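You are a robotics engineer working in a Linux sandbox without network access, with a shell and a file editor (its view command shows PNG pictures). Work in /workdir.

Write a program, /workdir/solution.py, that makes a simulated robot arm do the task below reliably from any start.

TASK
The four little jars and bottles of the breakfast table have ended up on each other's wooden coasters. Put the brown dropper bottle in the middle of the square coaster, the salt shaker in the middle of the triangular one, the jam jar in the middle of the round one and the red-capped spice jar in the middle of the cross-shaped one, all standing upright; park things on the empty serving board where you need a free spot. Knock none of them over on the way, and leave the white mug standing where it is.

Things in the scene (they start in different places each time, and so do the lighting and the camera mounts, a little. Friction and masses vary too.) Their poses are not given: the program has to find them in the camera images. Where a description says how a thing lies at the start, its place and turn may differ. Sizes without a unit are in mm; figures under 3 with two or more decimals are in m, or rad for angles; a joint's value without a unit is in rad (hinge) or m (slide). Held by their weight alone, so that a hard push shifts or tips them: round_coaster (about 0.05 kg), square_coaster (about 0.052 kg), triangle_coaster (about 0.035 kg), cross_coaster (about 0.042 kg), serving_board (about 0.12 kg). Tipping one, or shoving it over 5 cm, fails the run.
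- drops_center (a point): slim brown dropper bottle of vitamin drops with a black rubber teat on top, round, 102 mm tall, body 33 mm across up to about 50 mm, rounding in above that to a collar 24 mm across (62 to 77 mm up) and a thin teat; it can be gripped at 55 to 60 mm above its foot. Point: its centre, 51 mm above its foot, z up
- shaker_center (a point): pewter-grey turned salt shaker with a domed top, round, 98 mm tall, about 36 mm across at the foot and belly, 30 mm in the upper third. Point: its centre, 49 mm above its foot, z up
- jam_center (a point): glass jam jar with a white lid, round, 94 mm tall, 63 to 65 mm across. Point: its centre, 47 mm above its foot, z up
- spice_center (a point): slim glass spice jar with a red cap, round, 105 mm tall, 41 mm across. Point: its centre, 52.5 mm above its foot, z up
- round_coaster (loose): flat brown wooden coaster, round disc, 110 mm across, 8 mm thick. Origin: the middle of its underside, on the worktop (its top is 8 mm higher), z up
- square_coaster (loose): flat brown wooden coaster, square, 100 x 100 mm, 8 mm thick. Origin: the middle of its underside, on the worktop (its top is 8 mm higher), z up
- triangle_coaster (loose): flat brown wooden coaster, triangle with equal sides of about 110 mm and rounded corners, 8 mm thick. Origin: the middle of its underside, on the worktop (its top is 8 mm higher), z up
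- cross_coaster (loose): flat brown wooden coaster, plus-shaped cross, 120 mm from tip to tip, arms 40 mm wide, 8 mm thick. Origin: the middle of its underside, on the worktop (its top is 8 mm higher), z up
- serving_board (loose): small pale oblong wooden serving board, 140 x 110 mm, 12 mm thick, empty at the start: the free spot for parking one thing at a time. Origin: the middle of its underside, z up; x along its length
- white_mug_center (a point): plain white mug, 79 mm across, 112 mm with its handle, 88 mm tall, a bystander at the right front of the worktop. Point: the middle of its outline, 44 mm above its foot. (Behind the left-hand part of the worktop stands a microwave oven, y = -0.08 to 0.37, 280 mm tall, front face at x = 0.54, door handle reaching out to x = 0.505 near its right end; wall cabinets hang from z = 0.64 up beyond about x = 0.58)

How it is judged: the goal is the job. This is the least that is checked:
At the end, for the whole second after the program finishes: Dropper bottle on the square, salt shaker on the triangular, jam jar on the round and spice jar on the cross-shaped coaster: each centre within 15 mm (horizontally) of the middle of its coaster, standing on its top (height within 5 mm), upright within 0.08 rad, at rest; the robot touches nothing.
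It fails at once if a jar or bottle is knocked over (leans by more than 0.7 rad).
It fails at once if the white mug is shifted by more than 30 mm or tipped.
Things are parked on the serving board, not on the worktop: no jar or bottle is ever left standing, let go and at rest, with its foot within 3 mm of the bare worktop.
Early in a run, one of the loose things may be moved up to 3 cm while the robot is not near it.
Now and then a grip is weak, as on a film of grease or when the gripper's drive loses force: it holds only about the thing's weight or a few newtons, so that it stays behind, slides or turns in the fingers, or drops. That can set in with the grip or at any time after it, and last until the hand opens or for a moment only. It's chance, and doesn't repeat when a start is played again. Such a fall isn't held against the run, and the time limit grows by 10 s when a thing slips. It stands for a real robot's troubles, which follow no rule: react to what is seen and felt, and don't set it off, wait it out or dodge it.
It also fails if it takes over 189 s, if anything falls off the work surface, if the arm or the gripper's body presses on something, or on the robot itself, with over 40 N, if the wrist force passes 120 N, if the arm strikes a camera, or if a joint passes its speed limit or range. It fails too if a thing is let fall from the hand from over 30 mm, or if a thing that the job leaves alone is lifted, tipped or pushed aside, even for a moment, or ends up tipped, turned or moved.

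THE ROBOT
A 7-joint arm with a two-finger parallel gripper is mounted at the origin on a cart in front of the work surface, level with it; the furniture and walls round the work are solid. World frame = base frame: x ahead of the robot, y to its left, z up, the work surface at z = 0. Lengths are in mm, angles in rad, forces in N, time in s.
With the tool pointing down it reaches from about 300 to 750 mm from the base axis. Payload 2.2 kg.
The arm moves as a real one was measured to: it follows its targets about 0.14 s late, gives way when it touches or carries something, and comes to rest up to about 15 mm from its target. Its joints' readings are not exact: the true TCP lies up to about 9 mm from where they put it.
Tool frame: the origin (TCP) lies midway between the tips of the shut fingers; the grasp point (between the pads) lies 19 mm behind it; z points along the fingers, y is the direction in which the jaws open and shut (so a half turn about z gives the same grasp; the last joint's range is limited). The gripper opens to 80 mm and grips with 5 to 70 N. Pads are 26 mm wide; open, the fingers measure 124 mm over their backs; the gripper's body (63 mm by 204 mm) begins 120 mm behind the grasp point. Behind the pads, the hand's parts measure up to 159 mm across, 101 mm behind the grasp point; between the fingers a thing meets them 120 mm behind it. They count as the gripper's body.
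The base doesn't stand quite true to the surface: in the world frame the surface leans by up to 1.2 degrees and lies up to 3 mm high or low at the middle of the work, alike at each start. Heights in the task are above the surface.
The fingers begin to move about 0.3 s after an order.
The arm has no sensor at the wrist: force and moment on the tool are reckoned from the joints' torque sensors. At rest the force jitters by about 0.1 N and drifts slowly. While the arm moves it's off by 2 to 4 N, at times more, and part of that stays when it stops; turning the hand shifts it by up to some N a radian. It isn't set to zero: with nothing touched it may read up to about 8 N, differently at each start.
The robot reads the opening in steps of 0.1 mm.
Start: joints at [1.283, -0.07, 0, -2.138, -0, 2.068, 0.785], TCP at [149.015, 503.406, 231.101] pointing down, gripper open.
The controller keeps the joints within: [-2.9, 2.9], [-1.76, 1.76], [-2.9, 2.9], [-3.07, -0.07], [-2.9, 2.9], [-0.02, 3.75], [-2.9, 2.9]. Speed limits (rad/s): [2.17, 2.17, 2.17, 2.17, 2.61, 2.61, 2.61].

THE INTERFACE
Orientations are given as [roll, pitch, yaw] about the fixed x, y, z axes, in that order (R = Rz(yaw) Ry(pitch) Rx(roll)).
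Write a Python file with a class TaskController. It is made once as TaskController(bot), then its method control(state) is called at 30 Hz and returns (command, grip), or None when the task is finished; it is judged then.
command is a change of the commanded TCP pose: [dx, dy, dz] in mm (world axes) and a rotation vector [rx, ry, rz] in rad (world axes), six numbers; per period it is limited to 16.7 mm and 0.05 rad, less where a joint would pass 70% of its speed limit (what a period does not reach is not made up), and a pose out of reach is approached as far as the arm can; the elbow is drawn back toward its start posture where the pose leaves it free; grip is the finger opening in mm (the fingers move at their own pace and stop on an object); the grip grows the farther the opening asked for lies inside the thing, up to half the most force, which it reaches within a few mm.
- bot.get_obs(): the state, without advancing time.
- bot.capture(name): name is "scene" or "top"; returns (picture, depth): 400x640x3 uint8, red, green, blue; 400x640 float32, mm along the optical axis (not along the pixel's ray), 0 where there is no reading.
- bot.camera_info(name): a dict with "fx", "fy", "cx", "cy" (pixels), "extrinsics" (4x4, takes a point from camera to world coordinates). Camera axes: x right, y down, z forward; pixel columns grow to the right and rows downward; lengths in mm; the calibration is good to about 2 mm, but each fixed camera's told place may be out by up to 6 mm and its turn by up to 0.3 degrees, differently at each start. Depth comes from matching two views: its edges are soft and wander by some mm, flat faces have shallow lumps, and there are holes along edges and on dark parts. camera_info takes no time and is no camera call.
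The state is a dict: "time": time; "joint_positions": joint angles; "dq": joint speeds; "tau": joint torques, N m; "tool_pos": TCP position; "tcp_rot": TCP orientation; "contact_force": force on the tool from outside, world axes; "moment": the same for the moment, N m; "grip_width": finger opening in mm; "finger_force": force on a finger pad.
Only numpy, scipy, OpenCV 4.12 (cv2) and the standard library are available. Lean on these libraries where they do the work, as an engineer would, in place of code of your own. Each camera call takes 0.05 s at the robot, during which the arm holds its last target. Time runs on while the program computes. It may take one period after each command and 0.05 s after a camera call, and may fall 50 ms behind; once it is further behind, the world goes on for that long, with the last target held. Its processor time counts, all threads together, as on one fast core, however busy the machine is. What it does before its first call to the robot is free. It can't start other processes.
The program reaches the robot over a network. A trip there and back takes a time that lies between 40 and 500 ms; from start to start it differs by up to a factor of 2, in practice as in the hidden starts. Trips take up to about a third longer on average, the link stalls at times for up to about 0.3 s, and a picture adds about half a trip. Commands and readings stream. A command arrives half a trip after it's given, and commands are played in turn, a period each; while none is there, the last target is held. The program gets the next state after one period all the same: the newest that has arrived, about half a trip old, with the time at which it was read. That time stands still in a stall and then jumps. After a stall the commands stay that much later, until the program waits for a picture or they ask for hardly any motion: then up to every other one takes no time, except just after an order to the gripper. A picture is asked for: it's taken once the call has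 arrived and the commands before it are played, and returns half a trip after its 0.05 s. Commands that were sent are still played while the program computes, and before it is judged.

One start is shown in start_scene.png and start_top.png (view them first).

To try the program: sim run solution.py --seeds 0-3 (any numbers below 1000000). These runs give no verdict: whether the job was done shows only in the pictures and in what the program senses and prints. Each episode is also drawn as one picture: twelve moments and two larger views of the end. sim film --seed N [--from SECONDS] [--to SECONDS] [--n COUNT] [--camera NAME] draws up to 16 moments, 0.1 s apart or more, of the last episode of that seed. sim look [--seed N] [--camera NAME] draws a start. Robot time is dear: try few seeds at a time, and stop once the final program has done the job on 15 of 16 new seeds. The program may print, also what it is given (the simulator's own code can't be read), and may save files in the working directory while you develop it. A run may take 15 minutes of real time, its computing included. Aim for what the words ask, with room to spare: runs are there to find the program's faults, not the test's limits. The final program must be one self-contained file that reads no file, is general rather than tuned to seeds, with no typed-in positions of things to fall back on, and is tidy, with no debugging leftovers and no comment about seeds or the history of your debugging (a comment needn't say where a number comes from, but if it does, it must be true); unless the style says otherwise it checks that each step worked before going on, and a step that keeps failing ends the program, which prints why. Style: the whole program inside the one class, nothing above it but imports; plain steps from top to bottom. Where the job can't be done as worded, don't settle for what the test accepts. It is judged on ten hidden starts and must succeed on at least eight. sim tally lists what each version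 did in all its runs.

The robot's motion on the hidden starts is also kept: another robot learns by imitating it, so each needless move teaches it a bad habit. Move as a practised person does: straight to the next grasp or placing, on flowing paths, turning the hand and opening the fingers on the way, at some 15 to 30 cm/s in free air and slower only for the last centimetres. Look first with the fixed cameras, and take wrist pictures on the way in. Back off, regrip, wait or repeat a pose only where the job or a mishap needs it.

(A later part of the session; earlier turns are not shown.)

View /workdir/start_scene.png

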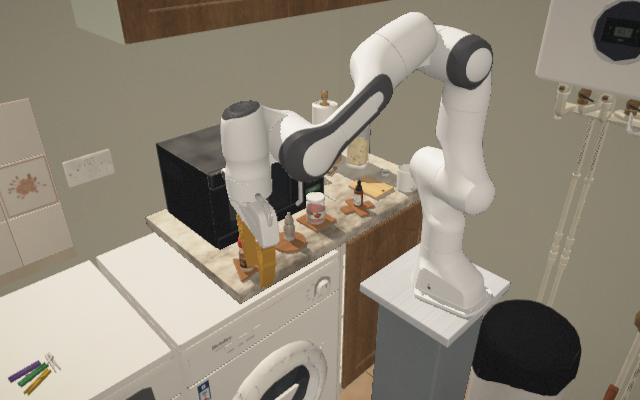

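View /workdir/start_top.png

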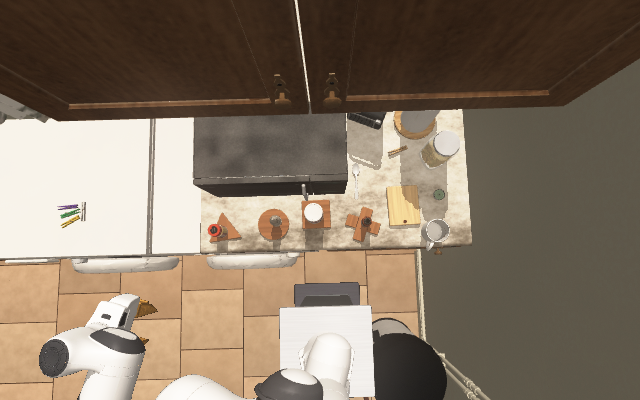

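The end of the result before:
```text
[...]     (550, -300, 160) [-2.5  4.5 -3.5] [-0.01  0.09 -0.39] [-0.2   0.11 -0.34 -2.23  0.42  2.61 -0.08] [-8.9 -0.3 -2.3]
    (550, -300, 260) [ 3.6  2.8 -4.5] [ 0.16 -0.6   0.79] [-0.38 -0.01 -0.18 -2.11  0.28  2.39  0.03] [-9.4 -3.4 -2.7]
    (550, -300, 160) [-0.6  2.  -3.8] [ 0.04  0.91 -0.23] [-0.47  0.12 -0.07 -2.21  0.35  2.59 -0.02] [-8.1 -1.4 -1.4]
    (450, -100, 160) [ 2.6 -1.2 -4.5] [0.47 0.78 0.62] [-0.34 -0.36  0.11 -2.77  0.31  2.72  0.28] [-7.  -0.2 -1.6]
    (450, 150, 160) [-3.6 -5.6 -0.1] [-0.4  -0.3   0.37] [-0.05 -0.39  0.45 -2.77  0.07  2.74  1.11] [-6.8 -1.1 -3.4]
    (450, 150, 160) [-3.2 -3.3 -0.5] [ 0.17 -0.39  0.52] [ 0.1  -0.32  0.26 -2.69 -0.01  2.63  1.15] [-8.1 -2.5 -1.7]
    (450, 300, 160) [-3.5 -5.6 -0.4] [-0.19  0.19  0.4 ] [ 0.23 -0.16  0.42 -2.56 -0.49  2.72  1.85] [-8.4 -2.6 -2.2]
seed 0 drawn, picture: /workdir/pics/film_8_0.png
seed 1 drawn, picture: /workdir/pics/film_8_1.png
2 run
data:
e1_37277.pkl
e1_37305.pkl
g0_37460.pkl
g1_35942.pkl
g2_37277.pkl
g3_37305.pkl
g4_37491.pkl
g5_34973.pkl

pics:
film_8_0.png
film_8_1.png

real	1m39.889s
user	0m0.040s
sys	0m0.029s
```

```bash
cd /workdir; cat > v3.py <<'E'
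import pickle,glob,numpy as np,cv2
d=pickle.load(open('data/e1_37305.pkl','rb'))
def proj(p,ci):
    E=np.array(ci['extrinsics']);q=(p-E[:3,3])@E[:3,:3];return np.array([q[0]/q[2]*ci['fx']+ci['cx'],q[1]/q[2]*ci['fy']+ci['cy']])
for n,o in(('top','t.png'),('scene','s.png')):
  L=[]
  for p in d['pics'][1:]:
    uv=proj(p['st2']['tool_pos'],d['info'][n]);u,v=uv.round().astype(int)
    im=cv2.resize(p[n][0][v-45:v+45,u-55:u+55,::-1],None,fx=4,fy=4,interpolation=cv2.INTER_CUBIC)
    cv2.circle(im,(222,182),3,(255,0,0),-1);L.append(im)
  cv2.imwrite(o,np.vstack([np.hstack(L[i:i+4]) for i in(0,4,8)]))
L=d['log']
for k in range(0,170,3):
    p,_,g,st=L[k];print(k,round(st['time'],3),p.round(1),(st['tool_pos']).round(1),st['contact_force'].round(1))
E
python3 v3.py
```

View /workdir/t.png

View /workdir/s.png

View /workdir/pics/film_8_0.png

```text
0 0.0 [149.6 503.4 231. ] [149.6 503.4 231. ] [ 1.6  1.  -1.5]
3 0.667 [149.8 503.3 231. ] [149.6 503.4 231. ] [ 1.5  0.7 -1.5]
6 0.767 [151.  502.5 230.7] [149.6 503.4 231. ] [ 1.6  0.7 -1.6]
9 0.867 [153.9 500.5 230. ] [149.6 503.4 231. ] [ 1.6  0.7 -1.5]
12 0.967 [159.2 497.  228.7] [149.7 503.4 231. ] [ 1.8  0.7 -1.7]
15 1.058 [167.  491.6 226.9] [150.4 503.2 231. ] [ 1.8  1.2 -1.5]
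18 1.167 [177.6 484.4 224.4] [152.3 502.  230.4] [ 0.8  1.4 -1.6]
21 1.267 [191.  475.4 221.2] [155.9 500.6 228.6] [ 0.9  1.  -0.3]
24 1.367 [206.9 464.7 217.5] [162.1 498.7 225.4] [ 0.   2.6 -2.6]
27 1.467 [225.  452.4 213.2] [172.4 494.8 220.9] [ 1.   1.9 -1.7]
30 1.567 [245.  438.8 208.5] [186.2 488.1 216.5] [ 0.   2.4 -2.6]
33 1.667 [266.3 424.4 203.4] [202.8 478.6 212.4] [ 0.7  3.6 -2.6]
36 1.767 [288.6 409.3 198.2] [221.5 466.8 208.6] [ 3.   1.3 -2.9]
39 1.858 [311.1 394.1 192.8] [240.1 454.4 204.8] [ 3.5  1.3 -1.3]
42 1.967 [333.3 379.  187.6] [263.4 438.1 199.9] [ 4.5  1.3 -1.4]
45 2.067 [354.6 364.6 182.5] [285.7 422.2 194.8] [ 3.5 -1.  -2.7]
48 2.167 [374.6 351.  177.8] [308.2 405.9 189.5] [ 5.5 -0.4 -0.9]
51 2.258 [392.8 338.8 173.5] [328.5 391.1 184.5] [ 4.9 -1.7 -0.8]
54 2.367 [408.7 328.  169.8] [351.2 373.7 179.4] [ 6.2 -3.5 -1.8]
57 2.467 [422.  319.  166.6] [370.3 358.2 176.2] [ 7.2 -3.  -0.4]
60 2.567 [432.6 311.8 164.1] [387.2 343.7 174.3] [ 8.5 -3.5  0.3]
63 2.667 [440.5 306.5 162.3] [402.2 331.2 172.5] [ 6.9 -3.5 -0.1]
66 2.767 [445.7 302.9 161. ] [415.2 321.  170.2] [ 7.4 -4.2 -0.1]
69 2.858 [448.6 300.9 160.3] [425.  313.6 167.4] [ 6.6 -5.1  0.5]
72 2.967 [449.8 300.1 160. ] [433.5 306.7 163.7] [ 8.1 -4.9  0.4]
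75 3.067 [450. 300. 160.] [438.7 302.1 160.9] [10.5 -6.  -0.2]
78 3.167 [450. 300. 160.] [442.  299.2 159.1] [ 8.7 -6.7 -0.3]
81 3.267 [450. 300. 160.] [443.5 297.8 158.4] [ 7.7 -6.4  2. ]
84 3.367 [450. 300. 160.] [443.8 297.6 158.4] [ 6.9 -6.7  1.4]
87 3.458 [450. 300. 160.] [443.7 297.8 158.5] [ 6.3 -5.8  1.8]
90 3.567 [450. 300. 160.] [443.5 298.1 158.6] [ 5.9 -5.4  1.5]
93 3.667 [450. 300. 160.] [443.5 298.2 158.6] [ 6.1 -5.7  1. ]
96 3.758 [450. 300. 160.] [443.6 298.1 158.7] [ 6.2 -5.5  0.6]
99 3.867 [450. 300. 160.] [443.8 298.  158.8] [ 6.1 -6.1  0.8]
102 3.967 [450. 300. 160.] [443.9 297.9 158.8] [ 6.  -5.9  0.8]
105 4.058 [450. 300. 160.] [444.  297.9 158.9] [ 6.  -5.2  1. ]
108 4.833 [450.  299.4 160. ] [444.2 297.7 159.1] [ 6.5 -5.6  0.4]
111 4.933 [450.  295.7 160. ] [444.2 297.7 159. ] [ 6.5 -5.6  0.3]
114 5.025 [450.  287.4 160. ] [444.2 297.7 159.1] [ 6.3 -5.6  0.4]
117 5.133 [450. 274. 160.] [444.5 297.3 159.1] [ 6.4 -5.9  0.5]
120 5.233 [450.  256.3 160. ] [445.7 295.7 159.1] [ 6.9 -5.8  1.3]
123 5.333 [450.  235.8 160. ] [448.  291.5 158.5] [ 6.5 -4.2 -0.6]
126 5.433 [450.  214.2 160. ] [450.9 283.3 155.8] [ 7.9 -7.4  0.6]
129 5.533 [450.  193.7 160. ] [454.  269.  152.4] [ 7.8 -5.5 -0.3]
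132 5.633 [450. 176. 160.] [456.8 249.1 150.5] [ 7.4 -4.8  0.1]
135 5.733 [450.  162.6 160. ] [458.9 226.2 150.3] [ 7.6 -6.3  2.3]
138 5.833 [450.  154.3 160. ] [459.5 203.4 151.3] [ 8.8 -5.4 -0.1]
141 5.933 [450.  150.6 160. ] [458.9 183.4 152.5] [ 8.2 -6.7 -0. ]
144 6.025 [450. 150. 160.] [457.7 169.1 153.4] [ 6.7 -5.6  0.2]
147 6.125 [450. 150. 160.] [456.1 158.6 154. ] [ 8.1 -7.1 -0.6]
150 6.225 [450. 150. 160.] [454.8 153.3 154.4] [ 8.5 -8.3 -0. ]
153 6.333 [450. 150. 160.] [454.  151.5 154.4] [ 8.4 -5.4  0.1]
156 6.433 [450. 150. 160.] [453.8 151.4 154.3] [ 8.6 -5.7  0.8]
159 6.525 [450. 150. 160.] [453.8 151.7 154.4] [ 8.4 -5.9  0.7]
162 6.633 [450. 150. 160.] [453.8 151.9 154.6] [ 7.9 -5.5  0.9]
165 6.733 [450. 150. 160.] [453.8 152.  154.7] [ 8.2 -5.2  0.6]
168 6.825 [450. 150. 160.] [453.8 152.  154.7] [ 7.7 -5.   0.5]
```

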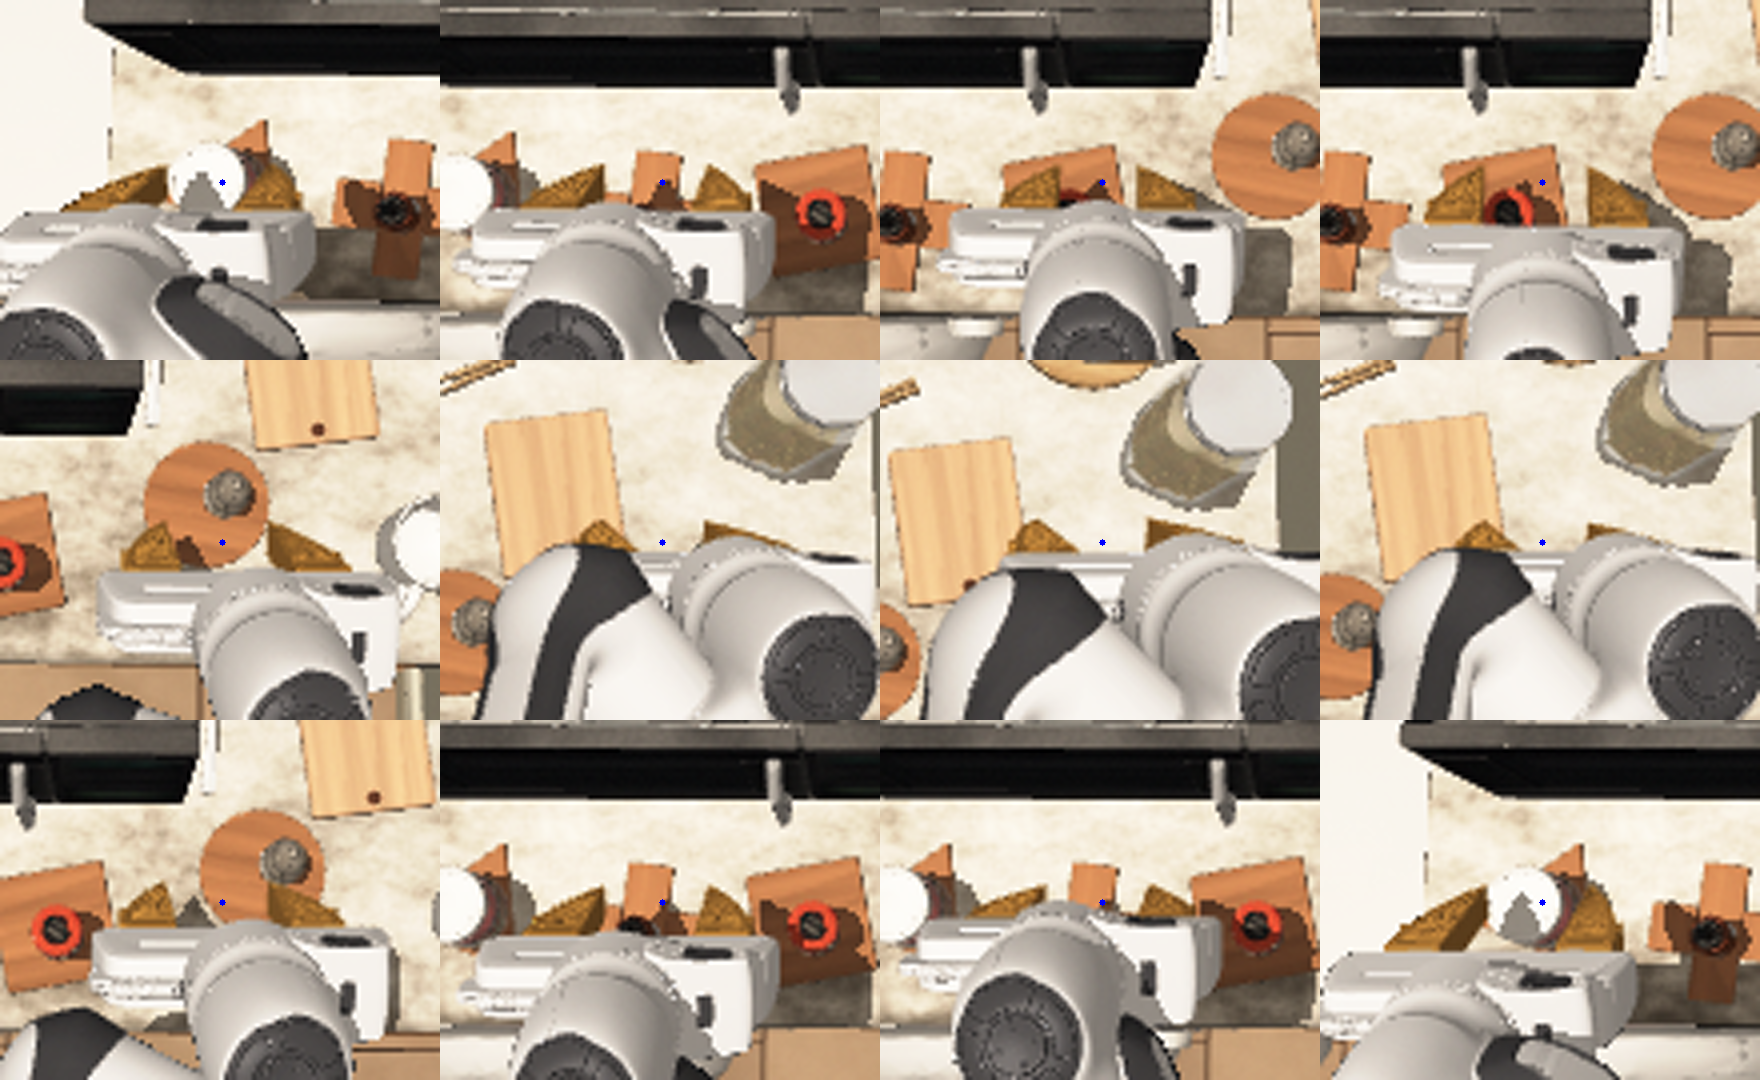

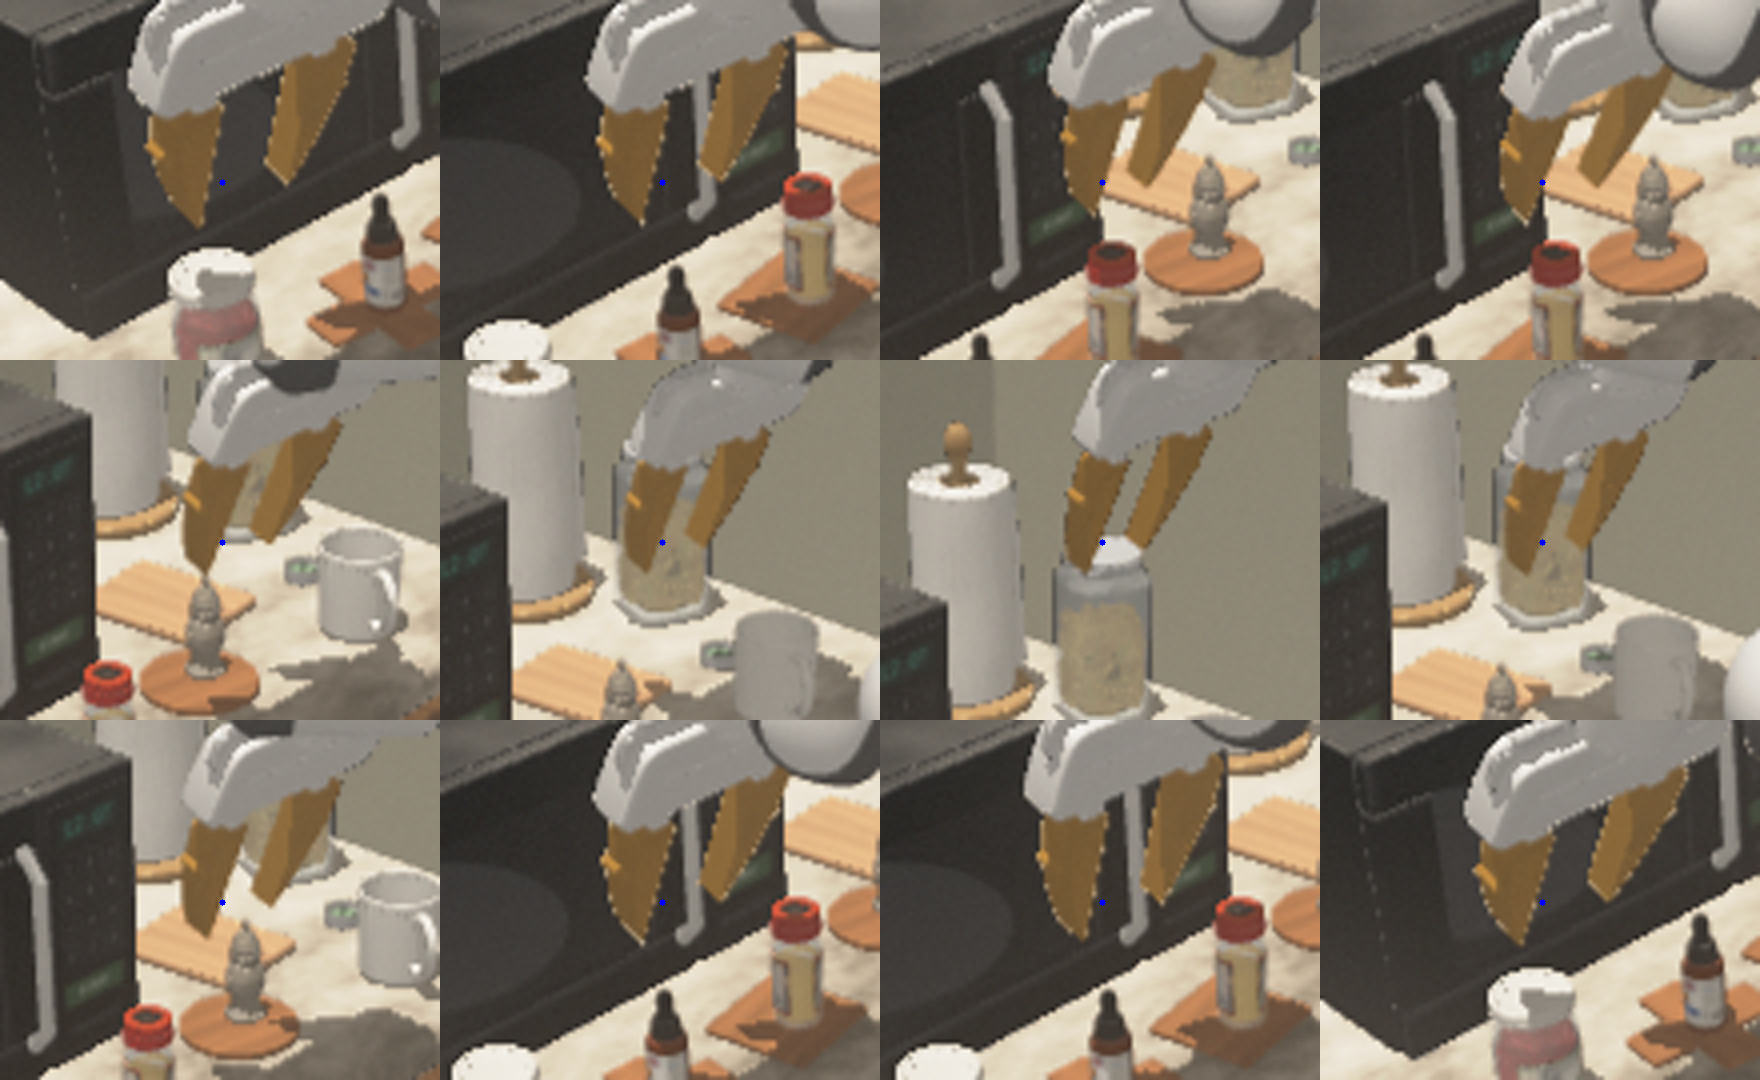

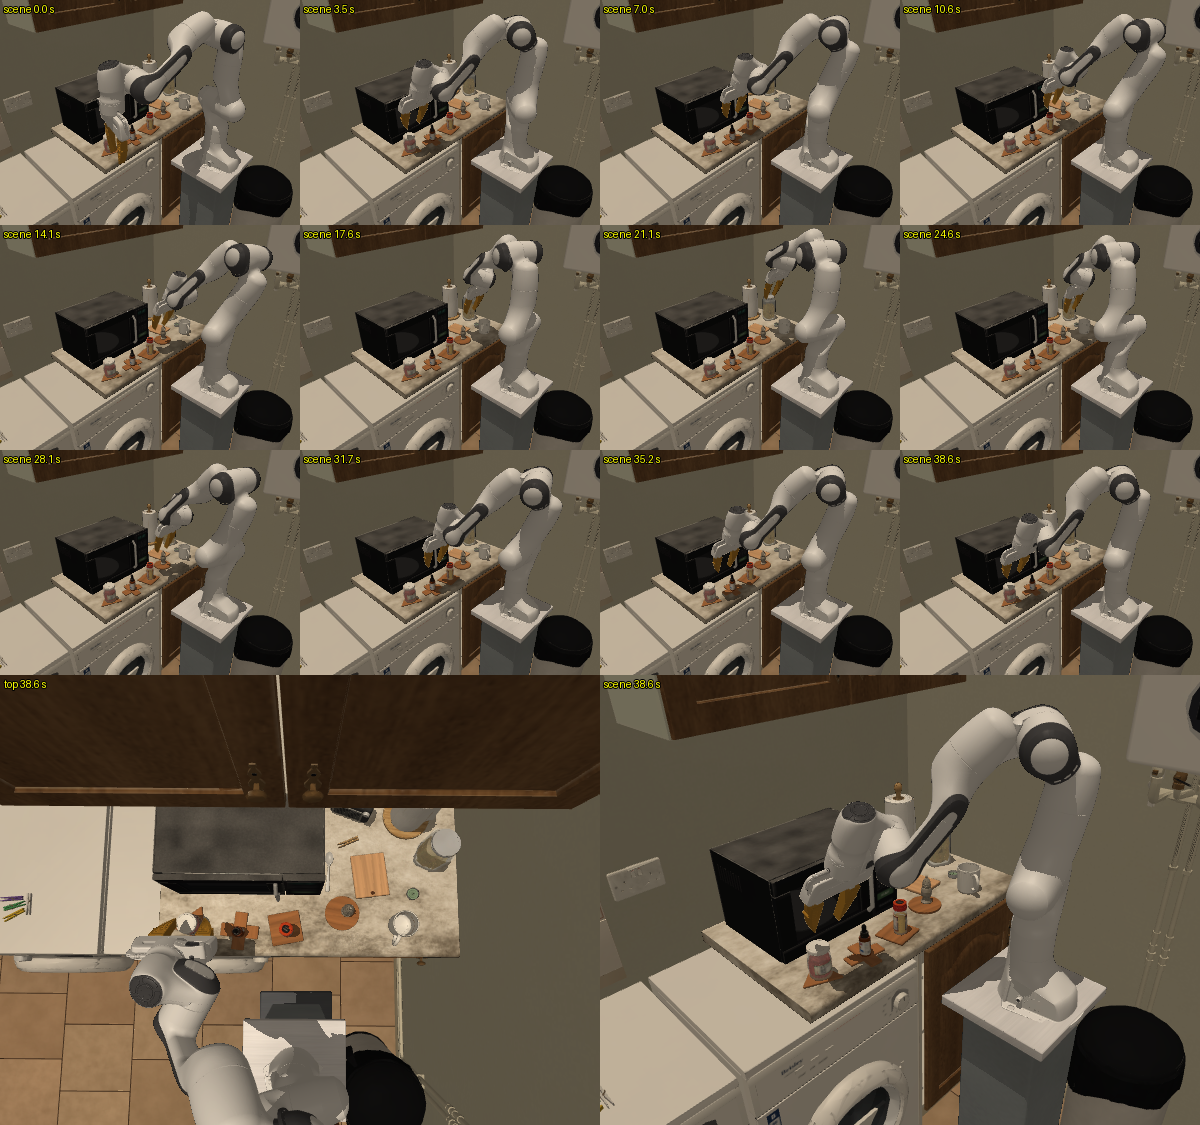

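```bash
cd /workdir; cat > kin.py <<'E'
import numpy as np
from scipy.spatial.transform import Rotation as Ro
DH=[(0,333,0),(0,0,-1),(0,316,1),(82.5,0,1),(-82.5,384,-1),(0,0,1),(88,0,1)]
def fk(q,L=317.):
    T=np.eye(4);Z=[];O=[]
    for (a,d,al),t in zip(DH,q):
        al*=np.pi/2;ca,sa,c,s=np.cos(al),np.sin(al),np.cos(t),np.sin(t)
        T=T@np.array([[c,-s,0,a],[s*ca,c*ca,-sa,-sa*d],[s*sa,c*sa,ca,ca*d],[0,0,0,1]]);Z.append(T[:3,2]);O.append(T[:3,3])
    p=T[:3,3]+L*T[:3,2]
    J=np.array([np.r_[np.cross(z,p-o),z] for z,o in zip(Z,O)]).T
    return p,T,J
E
cat > a1.py <<'E'
from kin import *
import pickle
d=pickle.load(open('data/e1_37305.pkl','rb'));L=d['log']
for k in (0,200,500):
    st=L[k][3];p,T,J=fk(st['joint_positions'],0);print(T[:3,:3].T@(st['tool_pos']-p))
Lt=(T[:3,:3].T@(st['tool_pos']-p))[2]
for th in (0,10,15,20,25):
  t=np.radians(th);row=[]
  for x in (370,390,410,430,450):
    for z in (50,):
      w=np.array([x-Lt*np.sin(t)-88*np.cos(t),z+Lt*np.cos(t)-88*np.sin(t)-333]);dd=np.linalg.norm(w)
      row.append(round(-(np.pi-np.arccos((326.6**2+392.8**2-dd**2)/2/326.6/392.8))-.467,2))
  print(th,row)
# tracking fit
P=np.array([l[0] for l in L]);M=np.array([l[3]['tool_pos'] for l in L]);dq=np.array([l[3]['dq'] for l in L])
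Js=np.array([fk(l[3]['joint_positions'],Lt)[2] for l in L])
Rm=Ro.from_euler('xyz',[l[3]['tcp_rot'] for l in L]);Rc=Ro.from_rotvec([l[1] for l in L])
for D in range(3,12):
    s=np.zeros(7);S=[]
    Q=np.array([l[3]['joint_positions'] for l in L])
    for k in range(len(L)):
        if k: s=np.clip(s+(Q[k]-Q[k-1])/.002,-1,1)
        S.append(s)
    S=np.array(S);k=np.arange(12,len(L))
    e=np.c_[M[k]-P[k-D],(Rm[k]*Rc[k-D].inv()).as_rotvec()*300]
    Jw=Js[k]*np.array([1,1,1,300,300,300])[:,None]
    A=np.concatenate([Jw*S[k][:,None],Jw*dq[k][:,None],Jw],2).reshape(-1,21)
    c=np.linalg.lstsq(A,e.ravel(),rcond=None)[0];r=(e.ravel()-A@c).reshape(-1,6)
    print(D,e.std(0).round(1),r.std(0).round(1),(c[:7]*1e3).round(1),c[7:14].round(3),(c[14:]*1e3).round(1))
E
python3 a1.py
cat > v4.py <<'E'
import pickle,glob,numpy as np,cv2
T=[]
def show(im):
    h=cv2.cvtColor(im,cv2.COLOR_RGB2HSV)
    hu=cv2.applyColorMap(np.clip(h[...,0].astype(int)*8,0,255).astype(np.uint8),cv2.COLORMAP_TURBO)
    sa=cv2.applyColorMap(h[...,1],cv2.COLORMAP_TURBO)
    return cv2.resize(np.hstack([im[...,::-1],hu,sa]),None,fx=2,fy=2,interpolation=cv2.INTER_NEAREST)
for f in sorted(glob.glob('data/g*.pkl')):
    T.append(show(pickle.load(open(f,'rb'))['top0'][0][170:260,180:490]))
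for f in sorted(glob.glob('data/e1*.pkl')):
    for k in (2,5): T.append(show(pickle.load(open(f,'rb'))['pics'][k]['top'][0][170:260,180:490]))
cv2.imwrite('t.png',np.vstack(T))
E
python3 v4.py
```

View /workdir/t.png

```text
[-4.06679587e-13 -5.43451940e-13  3.12300000e+02]
[-7.63885555e-13 -4.64691196e-13  3.12300000e+02]
[-2.70783447e-13 -5.91963579e-13  3.12300000e+02]
0 [np.float64(-2.82), np.float64(-2.76), np.float64(-2.69), np.float64(-2.63), np.float64(-2.56)]
10 [np.float64(-2.99), np.float64(-2.92), np.float64(-2.86), np.float64(-2.8), np.float64(-2.74)]
15 [np.float64(-3.06), np.float64(-3.0), np.float64(-2.94), np.float64(-2.88), np.float64(-2.82)]
20 [np.float64(-3.13), np.float64(-3.07), np.float64(-3.01), np.float64(-2.95), np.float64(-2.89)]
25 [np.float64(-3.19), np.float64(-3.13), np.float64(-3.07), np.float64(-3.01), np.float64(-2.95)]
3 [13.8 29.4  9.4  3.8  6.  13.6] [ 5.7 12.6  5.7  2.7  3.6  3.1] [ -5.7  -0.9   6.3   0.5  -2.3   1.3 -11. ] [-0.231 -0.291 -0.29  -0.286 -0.244 -0.292 -0.256] [-10.6  10.    5.3   2.   10.2   1.8 -13.1]
4 [12.3 26.6  8.5  3.5  5.5 11.9] [ 5.4 11.4  5.1  2.5  3.4  2.7] [ -5.4  -1.1   6.1   0.4  -2.5   0.7 -11.1] [-0.205 -0.266 -0.262 -0.261 -0.215 -0.263 -0.226] [-10.4   9.4   5.2   1.6   9.    1.8 -11.7]
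5 [10.8 23.9  7.5  3.3  5.  10.2] [ 5.1 10.4  4.4  2.4  3.2  2.5] [ -5.1  -1.3   5.9   0.4  -2.7   0.2 -11.2] [-0.177 -0.239 -0.232 -0.233 -0.185 -0.233 -0.196] [-10.2   8.9   5.2   1.2   8.    1.7 -10.6]
6 [ 9.4 21.1  6.5  3.1  4.6  8.5] [4.9 9.6 3.9 2.3 3.1 2.4] [ -4.9  -1.5   5.7   0.2  -2.9  -0.3 -11.3] [-0.149 -0.211 -0.201 -0.205 -0.154 -0.202 -0.165] [-10.    8.4   5.2   0.8   7.2   1.7  -9.7]
7 [ 8.1 18.5  5.6  2.9  4.2  6.9] [4.8 9.1 3.6 2.2 3.  2.3] [ -4.8  -1.6   5.5   0.1  -3.1  -0.7 -11.6] [-0.119 -0.182 -0.17  -0.175 -0.122 -0.17  -0.133] [-9.9  8.   5.2  0.4  6.6  1.7 -9. ]
8 [ 6.9 15.9  4.7  2.8  3.8  5.3] [4.7 8.7 3.3 2.2 2.9 2.3] [ -4.6  -1.8   5.4   0.   -3.3  -1.  -11.8] [-0.088 -0.151 -0.138 -0.144 -0.09  -0.138 -0.1  ] [-9.8  7.6  5.3  0.1  6.1  1.6 -8.4]
9 [ 5.9 13.4  4.   2.6  3.6  3.8] [4.6 8.5 3.1 2.1 2.8 2.3] [ -4.4  -1.9   5.4  -0.1  -3.6  -1.3 -12. ] [-0.058 -0.12  -0.106 -0.112 -0.057 -0.104 -0.067] [-9.7  7.3  5.3 -0.1  5.7  1.6 -8. ]
10 [ 5.2 11.3  3.4  2.5  3.4  2.7] [4.6 8.4 3.  2.1 2.8 2.3] [ -4.2  -2.    5.5  -0.2  -3.8  -1.6 -12.2] [-0.026 -0.088 -0.075 -0.08  -0.025 -0.07  -0.034] [-9.7  7.1  5.4 -0.3  5.5  1.5 -7.8]
11 [4.9 9.6 3.1 2.4 3.3 2.5] [4.6 8.3 3.  2.  2.8 2.3] [ -3.9  -2.    5.7  -0.4  -3.9  -1.8 -12.4] [ 0.005 -0.056 -0.044 -0.047  0.008 -0.036 -0.001] [-9.7  6.9  5.5 -0.4  5.5  1.5 -7.7]
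```

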